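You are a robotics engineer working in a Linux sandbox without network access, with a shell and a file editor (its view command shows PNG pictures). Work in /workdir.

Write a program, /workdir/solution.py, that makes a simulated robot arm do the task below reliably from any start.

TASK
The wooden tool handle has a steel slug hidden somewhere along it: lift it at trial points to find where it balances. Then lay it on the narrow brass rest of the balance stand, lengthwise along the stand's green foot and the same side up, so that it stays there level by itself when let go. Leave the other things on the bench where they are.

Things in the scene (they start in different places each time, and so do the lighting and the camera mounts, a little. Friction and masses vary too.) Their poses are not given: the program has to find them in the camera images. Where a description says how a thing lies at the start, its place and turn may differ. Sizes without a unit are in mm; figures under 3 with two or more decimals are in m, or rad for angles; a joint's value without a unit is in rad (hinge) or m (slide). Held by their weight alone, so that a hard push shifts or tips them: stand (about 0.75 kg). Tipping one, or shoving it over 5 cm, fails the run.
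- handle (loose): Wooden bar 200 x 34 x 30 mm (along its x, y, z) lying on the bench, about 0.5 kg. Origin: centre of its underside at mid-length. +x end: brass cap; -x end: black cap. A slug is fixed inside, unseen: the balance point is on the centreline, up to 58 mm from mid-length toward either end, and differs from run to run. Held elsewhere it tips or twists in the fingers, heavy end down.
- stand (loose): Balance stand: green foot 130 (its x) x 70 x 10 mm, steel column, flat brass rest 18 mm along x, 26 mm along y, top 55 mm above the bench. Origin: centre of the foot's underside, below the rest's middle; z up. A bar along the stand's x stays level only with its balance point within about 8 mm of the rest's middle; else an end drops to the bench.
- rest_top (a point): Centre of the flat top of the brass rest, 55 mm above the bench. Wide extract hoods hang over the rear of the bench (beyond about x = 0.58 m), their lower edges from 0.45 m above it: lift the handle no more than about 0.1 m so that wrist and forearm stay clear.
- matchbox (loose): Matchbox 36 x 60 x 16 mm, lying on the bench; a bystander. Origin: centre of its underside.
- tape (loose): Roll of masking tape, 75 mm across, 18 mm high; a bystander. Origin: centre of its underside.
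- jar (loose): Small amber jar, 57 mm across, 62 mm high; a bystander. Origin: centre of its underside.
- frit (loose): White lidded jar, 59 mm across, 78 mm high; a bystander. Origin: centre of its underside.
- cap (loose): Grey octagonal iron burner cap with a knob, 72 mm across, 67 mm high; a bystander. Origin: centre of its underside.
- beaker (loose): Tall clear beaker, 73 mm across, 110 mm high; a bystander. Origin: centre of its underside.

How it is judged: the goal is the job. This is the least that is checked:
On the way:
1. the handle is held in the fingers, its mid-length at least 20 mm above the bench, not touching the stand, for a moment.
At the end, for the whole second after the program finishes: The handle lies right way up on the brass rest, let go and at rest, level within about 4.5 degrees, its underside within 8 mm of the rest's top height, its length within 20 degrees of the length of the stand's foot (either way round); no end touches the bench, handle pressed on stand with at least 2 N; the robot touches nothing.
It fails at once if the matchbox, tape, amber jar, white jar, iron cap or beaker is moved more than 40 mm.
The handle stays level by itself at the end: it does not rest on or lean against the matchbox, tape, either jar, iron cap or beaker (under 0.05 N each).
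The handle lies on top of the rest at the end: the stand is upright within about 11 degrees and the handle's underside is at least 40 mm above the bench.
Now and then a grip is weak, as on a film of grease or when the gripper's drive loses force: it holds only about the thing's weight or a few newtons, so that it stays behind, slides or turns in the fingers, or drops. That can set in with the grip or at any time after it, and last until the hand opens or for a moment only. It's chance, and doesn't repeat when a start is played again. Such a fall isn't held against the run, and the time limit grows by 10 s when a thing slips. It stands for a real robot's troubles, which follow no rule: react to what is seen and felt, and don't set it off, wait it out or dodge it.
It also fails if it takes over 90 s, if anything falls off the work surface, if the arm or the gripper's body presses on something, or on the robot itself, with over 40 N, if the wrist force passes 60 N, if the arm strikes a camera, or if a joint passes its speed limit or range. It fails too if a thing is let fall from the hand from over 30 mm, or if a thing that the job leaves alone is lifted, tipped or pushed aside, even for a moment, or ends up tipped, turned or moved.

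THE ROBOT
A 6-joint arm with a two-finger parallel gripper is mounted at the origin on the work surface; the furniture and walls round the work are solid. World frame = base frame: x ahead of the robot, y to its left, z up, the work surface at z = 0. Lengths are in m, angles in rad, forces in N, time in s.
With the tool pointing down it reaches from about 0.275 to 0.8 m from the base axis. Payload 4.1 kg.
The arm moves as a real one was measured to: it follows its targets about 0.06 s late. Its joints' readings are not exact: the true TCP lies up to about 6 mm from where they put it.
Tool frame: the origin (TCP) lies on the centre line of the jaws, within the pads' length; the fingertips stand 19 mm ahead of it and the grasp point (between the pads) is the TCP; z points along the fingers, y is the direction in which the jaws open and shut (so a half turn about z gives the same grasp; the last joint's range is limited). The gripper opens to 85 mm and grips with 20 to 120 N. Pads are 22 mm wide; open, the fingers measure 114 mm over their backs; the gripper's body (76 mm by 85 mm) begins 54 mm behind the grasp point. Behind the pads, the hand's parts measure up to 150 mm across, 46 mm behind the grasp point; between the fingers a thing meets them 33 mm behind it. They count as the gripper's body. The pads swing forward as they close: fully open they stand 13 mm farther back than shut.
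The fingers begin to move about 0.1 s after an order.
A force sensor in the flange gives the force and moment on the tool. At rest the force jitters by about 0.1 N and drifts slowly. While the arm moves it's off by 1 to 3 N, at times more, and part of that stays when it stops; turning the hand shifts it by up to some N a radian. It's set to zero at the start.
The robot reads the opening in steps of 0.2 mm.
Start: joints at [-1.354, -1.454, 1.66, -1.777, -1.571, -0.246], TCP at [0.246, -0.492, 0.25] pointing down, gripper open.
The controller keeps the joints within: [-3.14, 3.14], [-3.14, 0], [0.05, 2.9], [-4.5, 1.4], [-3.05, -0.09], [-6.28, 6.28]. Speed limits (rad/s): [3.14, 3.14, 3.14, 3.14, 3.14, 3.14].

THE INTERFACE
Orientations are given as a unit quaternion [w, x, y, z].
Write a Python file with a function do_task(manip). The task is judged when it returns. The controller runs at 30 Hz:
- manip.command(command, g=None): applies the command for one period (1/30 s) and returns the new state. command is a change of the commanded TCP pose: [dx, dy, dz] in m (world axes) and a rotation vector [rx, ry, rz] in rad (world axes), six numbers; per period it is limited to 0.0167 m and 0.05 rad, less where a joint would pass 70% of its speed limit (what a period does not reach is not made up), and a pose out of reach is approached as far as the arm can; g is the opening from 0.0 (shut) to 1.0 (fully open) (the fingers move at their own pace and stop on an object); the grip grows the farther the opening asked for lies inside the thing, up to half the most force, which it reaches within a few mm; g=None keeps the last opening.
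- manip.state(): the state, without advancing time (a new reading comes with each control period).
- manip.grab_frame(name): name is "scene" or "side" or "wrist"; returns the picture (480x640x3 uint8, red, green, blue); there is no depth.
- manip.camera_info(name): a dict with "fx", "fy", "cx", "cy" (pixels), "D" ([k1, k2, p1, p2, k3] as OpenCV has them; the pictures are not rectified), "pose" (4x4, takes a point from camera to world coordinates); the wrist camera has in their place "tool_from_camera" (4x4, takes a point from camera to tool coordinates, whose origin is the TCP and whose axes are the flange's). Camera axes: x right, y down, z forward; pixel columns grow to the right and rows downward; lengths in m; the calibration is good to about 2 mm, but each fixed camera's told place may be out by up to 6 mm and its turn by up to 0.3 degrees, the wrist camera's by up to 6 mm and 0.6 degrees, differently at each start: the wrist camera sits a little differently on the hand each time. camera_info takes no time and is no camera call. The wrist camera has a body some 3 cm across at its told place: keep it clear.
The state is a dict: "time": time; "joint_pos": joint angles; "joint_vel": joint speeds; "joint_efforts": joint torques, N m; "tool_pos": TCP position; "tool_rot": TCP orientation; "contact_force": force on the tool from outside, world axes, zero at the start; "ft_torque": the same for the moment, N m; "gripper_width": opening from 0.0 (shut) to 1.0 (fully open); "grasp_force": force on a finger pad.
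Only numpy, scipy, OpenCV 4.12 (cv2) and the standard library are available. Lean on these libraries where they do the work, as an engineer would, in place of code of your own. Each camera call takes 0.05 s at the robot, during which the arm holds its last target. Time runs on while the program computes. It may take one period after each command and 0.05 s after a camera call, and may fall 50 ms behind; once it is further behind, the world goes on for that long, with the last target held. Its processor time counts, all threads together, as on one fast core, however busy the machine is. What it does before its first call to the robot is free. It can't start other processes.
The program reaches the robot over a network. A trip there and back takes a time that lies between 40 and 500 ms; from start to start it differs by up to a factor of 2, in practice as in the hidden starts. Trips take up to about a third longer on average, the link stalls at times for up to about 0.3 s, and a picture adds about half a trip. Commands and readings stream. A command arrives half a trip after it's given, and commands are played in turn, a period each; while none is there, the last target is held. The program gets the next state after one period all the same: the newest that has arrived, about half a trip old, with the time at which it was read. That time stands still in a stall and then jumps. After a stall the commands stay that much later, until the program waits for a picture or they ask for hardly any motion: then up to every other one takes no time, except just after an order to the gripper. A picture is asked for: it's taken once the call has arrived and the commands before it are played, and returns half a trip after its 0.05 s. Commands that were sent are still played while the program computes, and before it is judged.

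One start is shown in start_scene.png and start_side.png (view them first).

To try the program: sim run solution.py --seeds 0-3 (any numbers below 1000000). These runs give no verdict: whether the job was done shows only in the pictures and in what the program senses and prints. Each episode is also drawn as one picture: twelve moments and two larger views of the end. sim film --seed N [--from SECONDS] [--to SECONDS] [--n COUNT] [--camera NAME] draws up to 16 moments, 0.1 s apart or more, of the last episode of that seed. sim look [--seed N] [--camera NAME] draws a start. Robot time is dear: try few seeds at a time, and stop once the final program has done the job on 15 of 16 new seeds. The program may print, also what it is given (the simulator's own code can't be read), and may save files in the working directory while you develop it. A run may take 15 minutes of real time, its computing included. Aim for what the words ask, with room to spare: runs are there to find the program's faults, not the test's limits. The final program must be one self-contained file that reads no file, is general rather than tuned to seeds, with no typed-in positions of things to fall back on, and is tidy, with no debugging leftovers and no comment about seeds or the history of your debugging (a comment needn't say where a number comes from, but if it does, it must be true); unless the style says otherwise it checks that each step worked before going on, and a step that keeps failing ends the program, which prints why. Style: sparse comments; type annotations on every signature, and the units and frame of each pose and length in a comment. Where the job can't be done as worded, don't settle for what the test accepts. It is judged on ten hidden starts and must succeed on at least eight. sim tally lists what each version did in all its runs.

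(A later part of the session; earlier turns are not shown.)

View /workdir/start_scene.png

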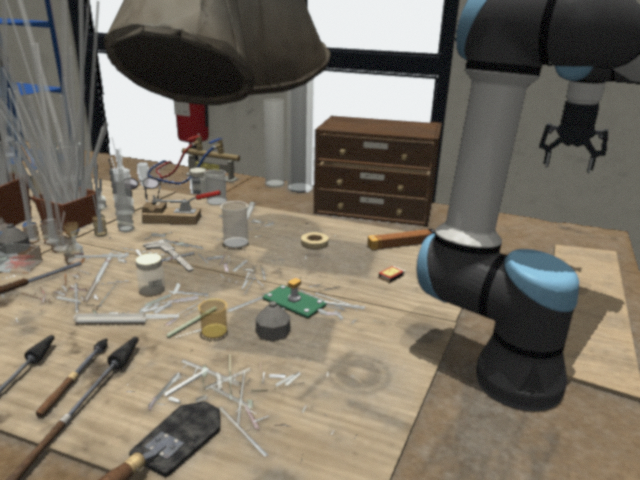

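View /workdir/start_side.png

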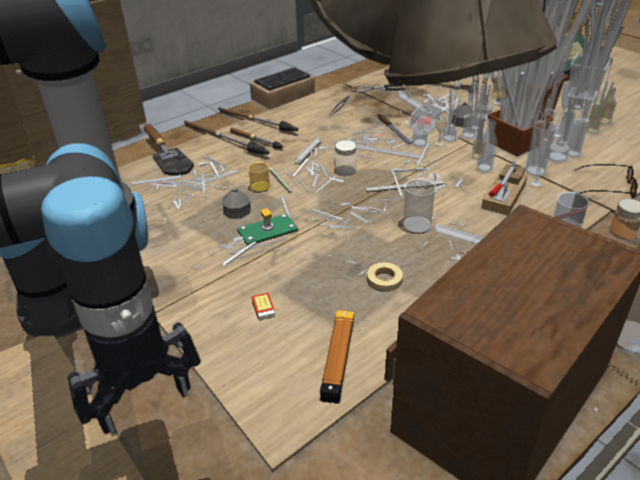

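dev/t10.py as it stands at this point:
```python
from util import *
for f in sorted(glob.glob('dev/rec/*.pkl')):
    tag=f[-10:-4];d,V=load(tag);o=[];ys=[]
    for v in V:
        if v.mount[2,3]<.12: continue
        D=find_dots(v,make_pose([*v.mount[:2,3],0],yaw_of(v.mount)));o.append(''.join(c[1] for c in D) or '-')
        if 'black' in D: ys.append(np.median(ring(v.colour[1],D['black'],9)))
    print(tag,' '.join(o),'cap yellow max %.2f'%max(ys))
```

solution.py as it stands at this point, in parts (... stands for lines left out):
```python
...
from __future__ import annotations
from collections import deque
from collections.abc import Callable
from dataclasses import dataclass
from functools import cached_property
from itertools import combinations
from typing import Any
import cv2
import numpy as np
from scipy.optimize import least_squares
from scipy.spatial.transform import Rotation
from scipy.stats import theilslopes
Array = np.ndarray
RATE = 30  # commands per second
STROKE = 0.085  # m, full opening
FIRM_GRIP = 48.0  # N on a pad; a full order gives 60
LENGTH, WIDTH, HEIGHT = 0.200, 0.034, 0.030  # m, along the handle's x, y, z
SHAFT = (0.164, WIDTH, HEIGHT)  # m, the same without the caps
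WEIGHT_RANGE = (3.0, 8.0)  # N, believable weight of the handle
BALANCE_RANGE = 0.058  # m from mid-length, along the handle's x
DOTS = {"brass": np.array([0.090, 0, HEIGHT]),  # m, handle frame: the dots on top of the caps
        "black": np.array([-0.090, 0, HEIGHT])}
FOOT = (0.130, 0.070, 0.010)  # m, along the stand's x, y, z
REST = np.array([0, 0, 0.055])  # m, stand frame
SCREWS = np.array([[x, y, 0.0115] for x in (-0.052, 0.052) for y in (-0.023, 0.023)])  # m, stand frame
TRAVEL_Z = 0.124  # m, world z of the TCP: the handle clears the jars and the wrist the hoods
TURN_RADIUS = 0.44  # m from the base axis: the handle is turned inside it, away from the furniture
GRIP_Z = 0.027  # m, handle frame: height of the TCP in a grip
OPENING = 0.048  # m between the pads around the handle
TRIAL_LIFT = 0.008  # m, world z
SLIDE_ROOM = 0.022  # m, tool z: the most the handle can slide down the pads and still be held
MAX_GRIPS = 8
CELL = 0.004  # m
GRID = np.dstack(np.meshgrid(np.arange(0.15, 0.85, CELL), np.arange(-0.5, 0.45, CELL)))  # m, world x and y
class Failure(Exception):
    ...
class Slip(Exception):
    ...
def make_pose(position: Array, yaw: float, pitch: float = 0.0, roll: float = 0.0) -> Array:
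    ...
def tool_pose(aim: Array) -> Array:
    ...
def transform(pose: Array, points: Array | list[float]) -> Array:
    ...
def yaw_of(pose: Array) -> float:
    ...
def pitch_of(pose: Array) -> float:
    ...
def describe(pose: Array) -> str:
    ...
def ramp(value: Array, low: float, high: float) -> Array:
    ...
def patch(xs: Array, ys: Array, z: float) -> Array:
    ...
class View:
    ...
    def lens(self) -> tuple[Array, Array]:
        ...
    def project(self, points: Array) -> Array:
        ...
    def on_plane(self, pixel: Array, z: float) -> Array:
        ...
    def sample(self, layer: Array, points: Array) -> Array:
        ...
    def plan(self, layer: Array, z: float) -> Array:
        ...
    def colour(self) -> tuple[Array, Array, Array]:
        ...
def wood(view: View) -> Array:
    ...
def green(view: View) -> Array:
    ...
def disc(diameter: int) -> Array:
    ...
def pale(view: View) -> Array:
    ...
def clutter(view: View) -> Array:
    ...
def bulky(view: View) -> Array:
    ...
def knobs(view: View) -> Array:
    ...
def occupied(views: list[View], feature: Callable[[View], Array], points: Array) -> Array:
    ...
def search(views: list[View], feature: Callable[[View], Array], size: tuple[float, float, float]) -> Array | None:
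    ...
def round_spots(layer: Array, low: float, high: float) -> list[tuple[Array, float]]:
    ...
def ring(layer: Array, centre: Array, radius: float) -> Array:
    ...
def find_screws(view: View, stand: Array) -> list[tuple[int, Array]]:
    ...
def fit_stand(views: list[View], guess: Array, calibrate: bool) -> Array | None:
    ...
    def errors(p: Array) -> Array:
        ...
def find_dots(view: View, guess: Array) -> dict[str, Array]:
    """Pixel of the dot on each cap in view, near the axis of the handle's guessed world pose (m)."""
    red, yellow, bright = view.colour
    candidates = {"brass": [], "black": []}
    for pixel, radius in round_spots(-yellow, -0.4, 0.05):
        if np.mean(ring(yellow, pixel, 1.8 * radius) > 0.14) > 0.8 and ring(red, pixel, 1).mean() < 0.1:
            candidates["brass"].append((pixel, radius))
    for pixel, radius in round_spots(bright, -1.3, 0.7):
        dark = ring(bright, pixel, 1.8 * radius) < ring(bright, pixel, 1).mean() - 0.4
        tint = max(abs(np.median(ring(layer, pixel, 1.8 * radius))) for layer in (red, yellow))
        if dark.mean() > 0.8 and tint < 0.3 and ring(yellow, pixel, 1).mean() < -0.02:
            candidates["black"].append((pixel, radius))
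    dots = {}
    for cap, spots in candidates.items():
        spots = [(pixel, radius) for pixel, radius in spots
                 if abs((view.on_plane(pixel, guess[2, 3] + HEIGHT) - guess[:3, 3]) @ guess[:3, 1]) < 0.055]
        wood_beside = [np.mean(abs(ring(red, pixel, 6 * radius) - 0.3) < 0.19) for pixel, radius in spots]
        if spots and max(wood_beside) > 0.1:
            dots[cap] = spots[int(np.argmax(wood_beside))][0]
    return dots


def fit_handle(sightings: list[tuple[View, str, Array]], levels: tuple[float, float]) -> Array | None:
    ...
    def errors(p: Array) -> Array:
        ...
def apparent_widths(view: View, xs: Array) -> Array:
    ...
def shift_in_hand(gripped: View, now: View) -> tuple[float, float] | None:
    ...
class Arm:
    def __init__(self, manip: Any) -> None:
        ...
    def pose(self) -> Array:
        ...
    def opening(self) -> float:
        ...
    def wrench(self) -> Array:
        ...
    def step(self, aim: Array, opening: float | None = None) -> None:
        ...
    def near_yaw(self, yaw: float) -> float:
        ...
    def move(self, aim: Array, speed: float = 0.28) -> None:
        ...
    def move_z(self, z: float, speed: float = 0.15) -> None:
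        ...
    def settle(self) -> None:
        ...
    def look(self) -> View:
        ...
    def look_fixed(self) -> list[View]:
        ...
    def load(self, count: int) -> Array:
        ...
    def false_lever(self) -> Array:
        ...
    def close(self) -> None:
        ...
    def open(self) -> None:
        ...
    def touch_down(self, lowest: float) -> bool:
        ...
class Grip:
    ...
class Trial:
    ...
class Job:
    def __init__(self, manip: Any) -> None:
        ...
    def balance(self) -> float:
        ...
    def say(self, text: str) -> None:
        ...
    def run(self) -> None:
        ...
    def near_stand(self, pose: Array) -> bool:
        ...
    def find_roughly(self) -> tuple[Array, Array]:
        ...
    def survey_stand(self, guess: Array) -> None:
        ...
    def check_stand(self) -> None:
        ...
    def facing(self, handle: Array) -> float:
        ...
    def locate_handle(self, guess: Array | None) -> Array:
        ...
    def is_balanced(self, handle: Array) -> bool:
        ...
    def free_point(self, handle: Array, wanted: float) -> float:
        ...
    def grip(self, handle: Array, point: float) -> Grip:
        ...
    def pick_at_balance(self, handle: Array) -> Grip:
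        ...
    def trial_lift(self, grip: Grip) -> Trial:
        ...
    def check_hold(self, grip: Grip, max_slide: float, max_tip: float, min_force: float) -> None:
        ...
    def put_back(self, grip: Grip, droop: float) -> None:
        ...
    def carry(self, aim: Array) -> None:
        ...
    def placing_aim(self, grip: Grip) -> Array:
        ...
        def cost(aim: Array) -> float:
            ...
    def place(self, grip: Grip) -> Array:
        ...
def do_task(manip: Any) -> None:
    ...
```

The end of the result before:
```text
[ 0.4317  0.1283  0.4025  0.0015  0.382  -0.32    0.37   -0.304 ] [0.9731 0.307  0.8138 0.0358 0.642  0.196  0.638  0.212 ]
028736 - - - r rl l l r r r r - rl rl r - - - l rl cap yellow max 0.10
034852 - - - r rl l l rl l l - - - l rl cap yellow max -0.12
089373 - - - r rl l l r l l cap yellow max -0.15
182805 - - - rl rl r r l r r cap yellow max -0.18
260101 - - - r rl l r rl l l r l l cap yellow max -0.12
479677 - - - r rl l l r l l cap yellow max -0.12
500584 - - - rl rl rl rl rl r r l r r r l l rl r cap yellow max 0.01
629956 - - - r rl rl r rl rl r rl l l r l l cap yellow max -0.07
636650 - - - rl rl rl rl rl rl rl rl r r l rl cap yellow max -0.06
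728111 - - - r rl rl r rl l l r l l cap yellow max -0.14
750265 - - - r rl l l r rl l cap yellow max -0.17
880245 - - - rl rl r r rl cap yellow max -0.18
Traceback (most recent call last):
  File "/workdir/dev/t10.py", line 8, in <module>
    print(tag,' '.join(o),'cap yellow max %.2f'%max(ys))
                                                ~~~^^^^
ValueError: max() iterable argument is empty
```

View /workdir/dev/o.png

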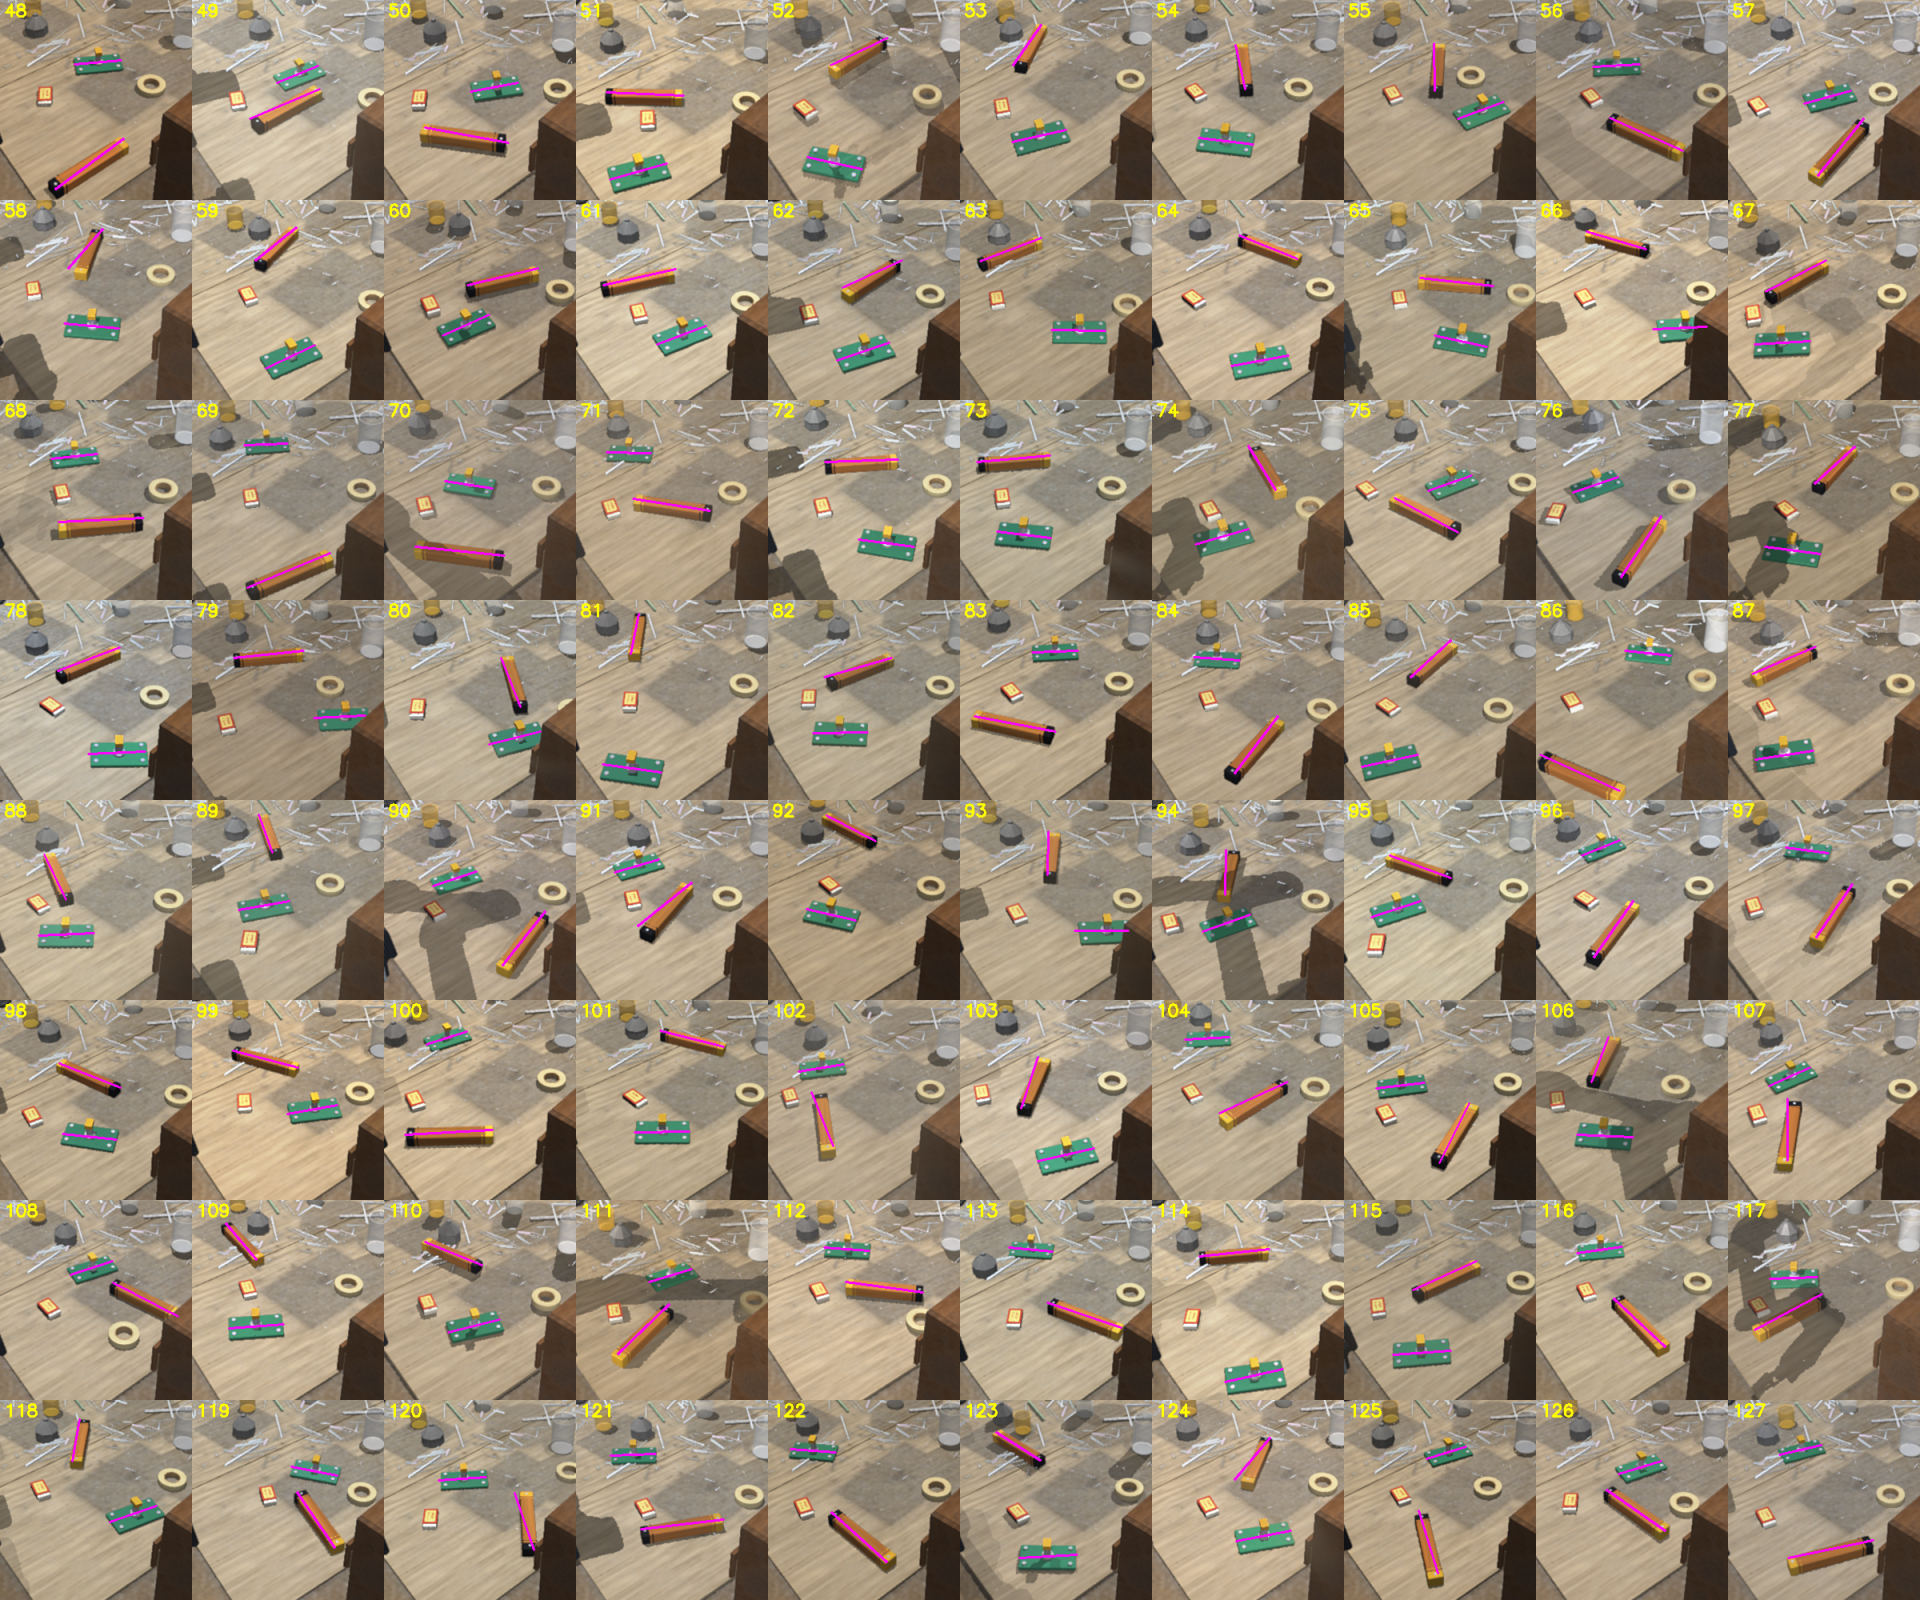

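```bash
cd /workdir; python3 - <<'E'
s=open('solution.py').read()
i=s.index("        tint = max(");j=s.index('            candidates["black"]',i)
s=s[:i]+'''        untinted = abs(ring(red, pixel, 1.8 * radius) + 0.05) < 0.22
        if np.mean(dark & untinted) > 0.8 and ring(yellow, pixel, 1).mean() < -0.02:
'''+s[j:]
open('solution.py','w').write(s)
E
rm dev/rec/910204.pkl; python3 dev/t10.py; sim run solution.py --seeds 307,120
```

```text
028736 - - - r rl l l r r r r - rl r r - - - l rl cap yellow max -0.10
034852 - - - r rl l l rl l l - - - l rl cap yellow max -0.12
089373 - - - r rl l l r l l cap yellow max -0.15
182805 - - - rl rl r r l r r cap yellow max -0.18
260101 - - - r rl l r rl l l r l l cap yellow max -0.12
479677 - - - r rl l l r l l cap yellow max -0.12
500584 - - - rl rl rl rl rl r r l r r r l l rl r cap yellow max 0.01
629956 - - - r rl rl r rl rl r rl l l r l l cap yellow max -0.07
636650 - - - rl rl rl rl rl rl rl rl r r l rl cap yellow max -0.06
728111 - - - r rl rl r rl l l r l l cap yellow max -0.14
750265 - - - r rl l l r rl l cap yellow max -0.17
880245 - - - rl rl r r rl cap yellow max -0.18
seed 307: ran (42.69 s, 0.5 s of it while the program computed)
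  peaks (forces smoothed over 0.04 s; joint_speed as a share of its limit): {'wrist_N': 11.62, 'joint_speed': 0.51}
  printed:
      8.1 s  stand at (0.537, 0.091, -0.000) m, yaw 0.30 rad, pitch 0.00 rad
     11.0 s  handle at (0.451, -0.199, -0.000) m, yaw 1.09 rad, pitch -0.00 rad
     16.8 s  lifted at 0.0 mm: 5.37 N, balances at -50.8 mm
     25.4 s  lifted at -50.8 mm: 5.60 N, balances at -53.0 mm
     37.0 s  touched the rest +0.2 mm from its expected height
     41.3 s  handle at (0.486, 0.077, 0.055) m, yaw -2.85 rad, pitch 0.00 rad
     41.3 s  done: the handle lies level, the rest's middle -53.1 mm from mid-length
seed 120: ran (42.43 s, 0.53 s of it while the program computed)
  peaks (forces smoothed over 0.04 s; joint_speed as a share of its limit): {'wrist_N': 9.49, 'joint_speed': 0.39}
  printed:
      7.8 s  stand at (0.489, 0.026, -0.000) m, yaw -0.09 rad, pitch 0.00 rad
     11.0 s  handle at (0.621, -0.176, -0.000) m, yaw 1.39 rad, pitch -0.00 rad
     16.4 s  lifted at -6.0 mm: 4.95 N, balances at 14.7 mm
     24.4 s  lifted at -6.3 mm: 4.81 N, balances at 14.2 mm
     37.0 s  touched the rest +0.0 mm from its expected height
     41.0 s  handle at (0.503, 0.025, 0.055) m, yaw 3.05 rad, pitch -0.00 rad
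     41.0 s  done: the handle lies level, the rest's middle 14.6 mm from mid-length
seed 120 drawn, picture: /workdir/pics/film_35_120.png
seed 307 drawn, picture: /workdir/pics/film_35_307.png
2 run
```

```bash
cd /workdir; md5sum solution.py; sim run solution.py --seeds 400-407 | grep -v -e drawn -e printed
```

```text
0042e1365130bd1c02808118aadc106c  solution.py
seed 400: ran (41.5 s, 0.51 s of it while the program computed)
  peaks (forces smoothed over 0.04 s; joint_speed as a share of its limit): {'wrist_N': 7.26, 'joint_speed': 0.39}
      6.9 s  stand at (0.403, -0.212, 0.001) m, yaw -0.10 rad, pitch 0.00 rad
     10.1 s  handle at (0.543, 0.116, 0.001) m, yaw 0.09 rad, pitch -0.00 rad
     15.6 s  lifted at 0.0 mm: 5.01 N, balances at 8.6 mm
     23.4 s  lifted at 8.6 mm: 5.23 N, balances at 9.9 mm
     36.1 s  touched the rest -0.0 mm from its expected height
     40.0 s  handle at (0.394, -0.211, 0.055) m, yaw -0.10 rad, pitch 0.00 rad
     40.0 s  done: the handle lies level, the rest's middle 9.5 mm from mid-length
seed 401: ran (41.22 s, 0.96 s of it while the program computed)
  peaks (forces smoothed over 0.04 s; joint_speed as a share of its limit): {'wrist_N': 11.67, 'joint_speed': 0.44}
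      8.3 s  stand at (0.468, 0.132, 0.002) m, yaw 0.29 rad, pitch 0.00 rad
     11.1 s  handle at (0.527, -0.189, 0.002) m, yaw -2.19 rad, pitch 0.00 rad
     16.6 s  lifted at 0.0 mm: 5.87 N, balances at -26.3 mm
     24.5 s  lifted at -26.3 mm: 5.95 N, balances at -28.6 mm
     35.9 s  touched the rest +0.4 mm from its expected height
     39.8 s  handle at (0.441, 0.124, 0.057) m, yaw -2.85 rad, pitch 0.00 rad
     39.8 s  done: the handle lies level, the rest's middle -28.4 mm from mid-length
seed 402: ran (41.19 s, 0.53 s of it while the program computed)
  peaks (forces smoothed over 0.04 s; joint_speed as a share of its limit): {'wrist_N': 11.34, 'joint_speed': 0.48}
      7.2 s  stand at (0.495, -0.182, -0.002) m, yaw 0.21 rad, pitch 0.00 rad
     10.2 s  handle at (0.445, 0.038, -0.002) m, yaw -1.66 rad, pitch 0.00 rad
     15.8 s  lifted at 0.0 mm: 6.03 N, balances at 5.6 mm
     24.5 s  lifted at 5.6 mm: 5.98 N, balances at 4.6 mm
     35.8 s  touched the rest +0.3 mm from its expected height
     39.8 s  handle at (0.490, -0.183, 0.053) m, yaw 0.20 rad, pitch -0.00 rad
     39.8 s  done: the handle lies level, the rest's middle 5.4 mm from mid-length
seed 403: ran (41.84 s, 0.52 s of it while the program computed)
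  peaks (forces smoothed over 0.04 s; joint_speed as a share of its limit): {'wrist_N': 11.12, 'joint_speed': 0.48}
      7.5 s  stand at (0.507, -0.165, 0.000) m, yaw 0.32 rad, pitch 0.00 rad
     10.7 s  handle at (0.520, 0.071, 0.000) m, yaw 1.83 rad, pitch -0.00 rad
     16.2 s  lifted at 0.0 mm: 5.53 N, balances at -24.1 mm
     24.4 s  lifted at -24.1 mm: 5.58 N, balances at -24.1 mm
     36.5 s  touched the rest +0.0 mm from its expected height
     40.4 s  handle at (0.484, -0.173, 0.055) m, yaw -2.82 rad, pitch 0.00 rad
     40.4 s  done: the handle lies level, the rest's middle -24.0 mm from mid-length
seed 404: ran (38.74 s, 0.66 s of it while the program computed)
  peaks (forces smoothed over 0.04 s; joint_speed as a share of its limit): {'wrist_N': 12.71, 'joint_speed': 0.39}
      7.5 s  stand at (0.523, -0.010, 0.001) m, yaw -0.01 rad, pitch 0.00 rad
      9.9 s  handle at (0.449, -0.167, 0.001) m, yaw -0.21 rad, pitch 0.00 rad
     15.4 s  lifted at 0.0 mm: 5.00 N, balances at -36.3 mm
     23.6 s  lifted at -36.3 mm: 5.26 N, balances at -37.6 mm
     33.3 s  touched the rest +0.1 mm from its expected height
     37.3 s  handle at (0.561, -0.010, 0.056) m, yaw -0.01 rad, pitch 0.00 rad
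     37.3 s  done: the handle lies level, the rest's middle -37.9 mm from mid-length
seed 405: ran (60.8 s, 0.63 s of it while the program computed)
  peaks (forces smoothed over 0.04 s; joint_speed as a share of its limit): {'wrist_N': 9.28, 'joint_speed': 0.5}
      6.8 s  stand at (0.522, -0.256, 0.001) m, yaw 0.05 rad, pitch 0.00 rad
     10.2 s  handle at (0.588, 0.191, 0.001) m, yaw 0.08 rad, pitch -0.00 rad
     17.8 s  slip: the handle slid 7.7 mm and tipped 0.00 rad in a grip of 21 N
     21.3 s  handle at (0.588, 0.191, 0.001) m, yaw 0.07 rad, pitch -0.00 rad
     26.9 s  lifted at 0.0 mm: 5.52 N, balances at -47.3 mm
     35.2 s  lifted at -47.3 mm: 5.38 N, balances at -52.4 mm
     42.9 s  lifted at -51.9 mm: 5.63 N, balances at -51.5 mm
     55.3 s  touched the rest +0.1 mm from its expected height
     59.4 s  handle at (0.470, -0.258, 0.056) m, yaw -3.09 rad, pitch 0.00 rad
     59.4 s  done: the handle lies level, the rest's middle -52.1 mm from mid-length
seed 406: ran (41.81 s, 0.66 s of it while the program computed)
  peaks (forces smoothed over 0.04 s; joint_speed as a share of its limit): {'wrist_N': 8.92, 'joint_speed': 0.39}
      8.1 s  stand at (0.503, 0.120, -0.001) m, yaw 0.34 rad, pitch 0.00 rad
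     11.1 s  handle at (0.429, -0.176, -0.001) m, yaw 2.65 rad, pitch -0.00 rad
     16.8 s  lifted at 0.0 mm: 5.67 N, balances at -10.9 mm
     25.3 s  lifted at -10.9 mm: 5.79 N, balances at -10.5 mm
     36.5 s  touched the rest +0.2 mm from its expected height
     40.4 s  handle at (0.494, 0.116, 0.054) m, yaw -2.80 rad, pitch 0.00 rad
     40.4 s  done: the handle lies level, the rest's middle -10.6 mm from mid-length
seed 407: ran (37.86 s, 0.56 s of it while the program computed)
  peaks (forces smoothed over 0.04 s; joint_speed as a share of its limit): {'wrist_N': 9.27, 'joint_speed': 0.39}
      7.3 s  stand at (0.446, 0.049, 0.002) m, yaw 0.29 rad, pitch 0.00 rad
     10.0 s  handle at (0.491, -0.176, 0.002) m, yaw -0.61 rad, pitch 0.00 rad
     15.1 s  lifted at 0.0 mm: 5.60 N, balances at -7.4 mm
     22.8 s  lifted at -7.4 mm: 6.05 N, balances at -8.6 mm
     33.0 s  touched the rest +0.1 mm from its expected height
     36.5 s  handle at (0.454, 0.050, 0.057) m, yaw 0.28 rad, pitch -0.00 rad
     36.5 s  done: the handle lies level, the rest's middle -8.2 mm from mid-length
8 run
```

```bash
cd /workdir; sim run solution.py --seeds 408-415 | grep -v -e drawn -e printed; sim tally; python3 - <<'E'
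import cv2,glob,numpy as np
o=[]
for s in range(400,416):
    im=cv2.imread(sorted(glob.glob(f'pics/film_*_{s}.png'))[-1])[675:,600:][100:370,120:480].copy()
    im=cv2.resize(im,None,fx=1.3,fy=1.3);cv2.putText(im,str(s),(5,25),0,.9,(0,255,255),2);o.append(im)
cv2.imwrite('dev/o.png',np.vstack([np.hstack(o[i:i+4]) for i in range(0,16,4)]))
E
```

View /workdir/dev/o.png

```text
seed 408: ran (38.61 s, 0.78 s of it while the program computed)
  peaks (forces smoothed over 0.04 s; joint_speed as a share of its limit): {'wrist_N': 10.38, 'joint_speed': 0.53}
      7.8 s  stand at (0.602, 0.070, 0.001) m, yaw 0.15 rad, pitch 0.00 rad
     10.6 s  handle at (0.449, -0.170, 0.001) m, yaw -2.07 rad, pitch 0.00 rad
     15.9 s  lifted at 0.0 mm: 5.97 N, balances at -17.9 mm
     23.8 s  lifted at -17.9 mm: 5.99 N, balances at -18.9 mm
     34.4 s  touched the rest +0.1 mm from its expected height
     37.2 s  handle at (0.583, 0.067, 0.056) m, yaw -2.99 rad, pitch 0.00 rad
     37.2 s  done: the handle lies level, the rest's middle -18.9 mm from mid-length
seed 409: ran (49.08 s, 0.75 s of it while the program computed)
  peaks (forces smoothed over 0.04 s; joint_speed as a share of its limit): {'wrist_N': 8.5, 'joint_speed': 0.39}
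      7.4 s  stand at (0.580, 0.003, 0.000) m, yaw 0.41 rad, pitch 0.00 rad
      9.5 s  handle at (0.458, -0.133, -0.000) m, yaw -0.30 rad, pitch 0.00 rad
     18.0 s  slip: the handle slid 7.8 mm and tipped -0.00 rad in a grip of 14 N
     21.4 s  handle at (0.458, -0.133, -0.000) m, yaw -0.30 rad, pitch 0.00 rad
     26.8 s  lifted at 0.0 mm: 5.79 N, balances at 45.7 mm
     34.5 s  lifted at 45.7 mm: 5.67 N, balances at 48.6 mm
     44.3 s  touched the rest -0.1 mm from its expected height
     47.7 s  handle at (0.536, -0.016, 0.055) m, yaw 0.41 rad, pitch -0.00 rad
     47.7 s  done: the handle lies level, the rest's middle 48.2 mm from mid-length
seed 410: ran (41.05 s, 0.78 s of it while the program computed)
  peaks (forces smoothed over 0.04 s; joint_speed as a share of its limit): {'wrist_N': 11.52, 'joint_speed': 0.43}
      8.2 s  stand at (0.429, 0.107, -0.000) m, yaw -0.05 rad, pitch 0.00 rad
     10.8 s  handle at (0.507, -0.117, -0.000) m, yaw 0.64 rad, pitch -0.00 rad
     16.3 s  lifted at 0.0 mm: 4.97 N, balances at 17.4 mm
     24.4 s  lifted at 17.4 mm: 4.78 N, balances at 17.3 mm
     36.6 s  touched the rest +0.2 mm from its expected height
     39.6 s  handle at (0.412, 0.107, 0.054) m, yaw -0.05 rad, pitch 0.00 rad
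     39.6 s  done: the handle lies level, the rest's middle 17.0 mm from mid-length
seed 411: ran (39.83 s, 0.33 s of it while the program computed)
  peaks (forces smoothed over 0.04 s; joint_speed as a share of its limit): {'wrist_N': 11.86, 'joint_speed': 0.39}
      6.9 s  stand at (0.491, -0.221, 0.003) m, yaw 0.41 rad, pitch 0.00 rad
     10.2 s  handle at (0.506, 0.135, 0.002) m, yaw -2.02 rad, pitch 0.00 rad
     15.7 s  lifted at 0.0 mm: 5.43 N, balances at -15.7 mm
     23.8 s  lifted at -15.7 mm: 5.65 N, balances at -16.6 mm
     35.5 s  touched the rest -0.1 mm from its expected height
     38.4 s  handle at (0.476, -0.227, 0.057) m, yaw -2.73 rad, pitch 0.00 rad
     38.4 s  done: the handle lies level, the rest's middle -16.4 mm from mid-length
seed 412: ran (42.53 s, 0.8 s of it while the program computed)
  peaks (forces smoothed over 0.04 s; joint_speed as a share of its limit): {'wrist_N': 11.3, 'joint_speed': 0.39}
      7.8 s  stand at (0.446, 0.117, 0.002) m, yaw -0.37 rad, pitch 0.00 rad
     11.5 s  handle at (0.426, -0.285, 0.002) m, yaw -3.08 rad, pitch 0.00 rad
     17.0 s  lifted at 0.0 mm: 5.86 N, balances at -22.8 mm
     25.1 s  lifted at -22.8 mm: 6.02 N, balances at -24.3 mm
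     37.4 s  touched the rest -0.0 mm from its expected height
     41.1 s  handle at (0.423, 0.125, 0.057) m, yaw 2.77 rad, pitch -0.00 rad
     41.1 s  done: the handle lies level, the rest's middle -23.7 mm from mid-length
seed 413: ran (42.58 s, 0.53 s of it while the program computed)
  peaks (forces smoothed over 0.04 s; joint_speed as a share of its limit): {'wrist_N': 10.25, 'joint_speed': 0.39}
      8.2 s  stand at (0.562, 0.117, -0.000) m, yaw -0.23 rad, pitch 0.00 rad
     11.3 s  handle at (0.465, -0.249, -0.001) m, yaw 0.43 rad, pitch -0.00 rad
     16.9 s  lifted at 0.0 mm: 6.21 N, balances at -38.1 mm
     25.2 s  lifted at -38.1 mm: 6.31 N, balances at -41.1 mm
     37.1 s  touched the rest +0.3 mm from its expected height
     41.1 s  handle at (0.522, 0.126, 0.054) m, yaw 2.91 rad, pitch -0.00 rad
     41.1 s  done: the handle lies level, the rest's middle -41.1 mm from mid-length
seed 414: ran (40.15 s, 0.64 s of it while the program computed)
  peaks (forces smoothed over 0.04 s; joint_speed as a share of its limit): {'wrist_N': 10.13, 'joint_speed': 0.39}
      7.2 s  stand at (0.486, 0.005, 0.001) m, yaw 0.08 rad, pitch 0.00 rad
      9.6 s  handle at (0.452, -0.175, 0.001) m, yaw -0.78 rad, pitch 0.00 rad
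     15.1 s  lifted at 0.0 mm: 4.94 N, balances at -19.9 mm
     22.8 s  lifted at -19.9 mm: 5.17 N, balances at -20.3 mm
     35.0 s  touched the rest +0.1 mm from its expected height
     38.8 s  handle at (0.466, 0.004, 0.056) m, yaw -3.06 rad, pitch 0.00 rad
     38.8 s  done: the handle lies level, the rest's middle -20.8 mm from mid-length
seed 415: ran (39.22 s, 0.77 s of it while the program computed)
  peaks (forces smoothed over 0.04 s; joint_speed as a share of its limit): {'wrist_N': 10.54, 'joint_speed': 0.39}
      8.0 s  stand at (0.467, 0.121, -0.001) m, yaw 0.33 rad, pitch 0.00 rad
     10.7 s  handle at (0.506, -0.143, -0.001) m, yaw -0.50 rad, pitch 0.00 rad
     15.9 s  lifted at 0.0 mm: 5.34 N, balances at 9.7 mm
     23.6 s  lifted at 9.7 mm: 5.21 N, balances at 10.8 mm
     34.1 s  touched the rest +0.1 mm from its expected height
     37.8 s  handle at (0.458, 0.117, 0.054) m, yaw 0.32 rad, pitch -0.00 rad
     37.8 s  done: the handle lies level, the rest's middle 10.2 mm from mid-length
8 run
version 1, dev/p0.py: 1 runs, on seeds 0; peak wrist force 0 N, highest fall 0 mm, largest shift of a thing to be left alone 0 mm
version 2, dev/p1.py: 1 runs, on seeds 0; peak wrist force 60 N, highest fall 0 mm, largest shift of a thing to be left alone 0 mm
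version 3, dev/p1.py: 1 runs, on seeds 0; peak wrist force 25 N, highest fall 0 mm, largest shift of a thing to be left alone 0 mm
version 4, dev/r.py: 2 runs, on seeds 0,45; peak wrist force 40 N, highest fall 0 mm, largest shift of a thing to be left alone 0 mm
version 5, dev/r.py: 4 runs, on seeds 4,6,23,45; peak wrist force 13 N, highest fall 0 mm, largest shift of a thing to be left alone 0 mm
version 6, dev/r.py: 6 runs, on seeds 100-105; peak wrist force 12 N, highest fall 0 mm, largest shift of a thing to be left alone 0 mm
version 7, dev/r2.py: 2 runs, on seeds 100-101; peak wrist force 10 N, highest fall 14 mm, largest shift of a thing to be left alone 0 mm
version 8, solution.py: 6 runs, on seeds 200-205; peak wrist force 15 N, highest fall 0 mm, largest shift of a thing to be left alone 0 mm
version 9, solution.py: 8 runs, on seeds 300-307; peak wrist force 13 N, highest fall 1 mm, largest shift of a thing to be left alone 0 mm
version 10, dev/r.py: 2 runs, on seeds 301,307; peak wrist force 10 N, highest fall 0 mm, largest shift of a thing to be left alone 0 mm
version 11, solution.py as it stands: 18 runs, on seeds 120,307,400-415; peak wrist force 13 N, highest fall 0 mm, largest shift of a thing to be left alone 0 mm
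```

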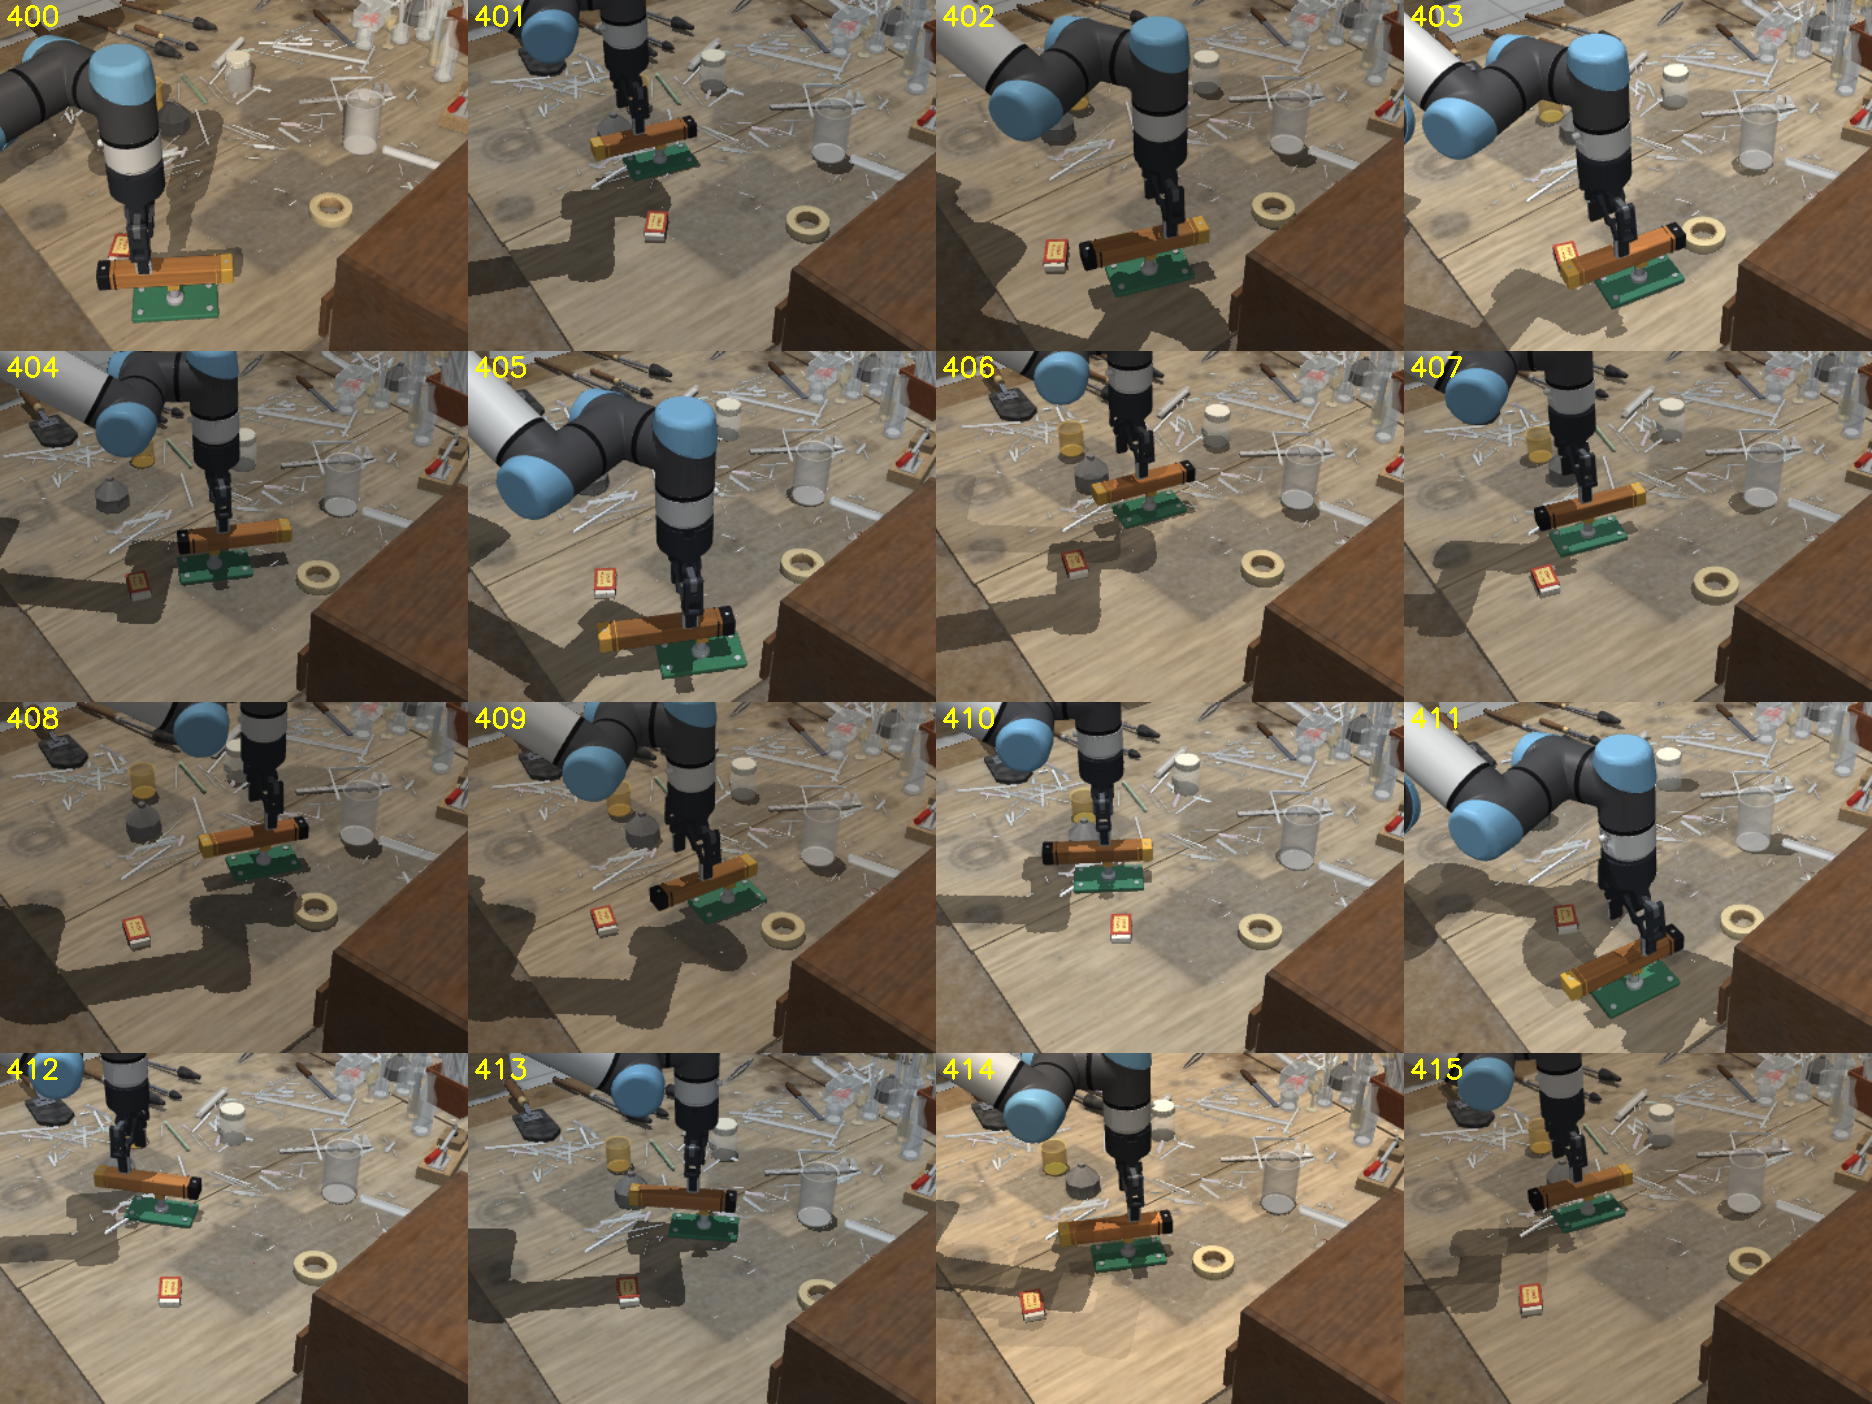

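```bash
cd /workdir; md5sum solution.py; python3 - <<'E'
import ast,re
s=open('solution.py').read();t=ast.parse(s)
F=[n for n in ast.walk(t) if isinstance(n,ast.FunctionDef)]
print('unannotated',[f.name for f in F if f.returns is None or any(a.annotation is None and a.arg!='self' for a in f.args.args)])
names=[f.name for f in F]+re.findall(r'^([A-Z_]+) =',s,re.M)+[a.name for n in t.body if isinstance(n,ast.ImportFrom) for a in n.names]
print('unused',[n for n in names if len(re.findall(r'\b'+n+r'\b',s))<2],'| seed/debug words',re.findall(r'seed|debug|pickle|imwrite',s),'| lines',s.count('\n'))
E
```

```text
0042e1365130bd1c02808118aadc106c  solution.py
unannotated []
unused ['do_task', 'annotations'] | seed/debug words [] | lines 776
```

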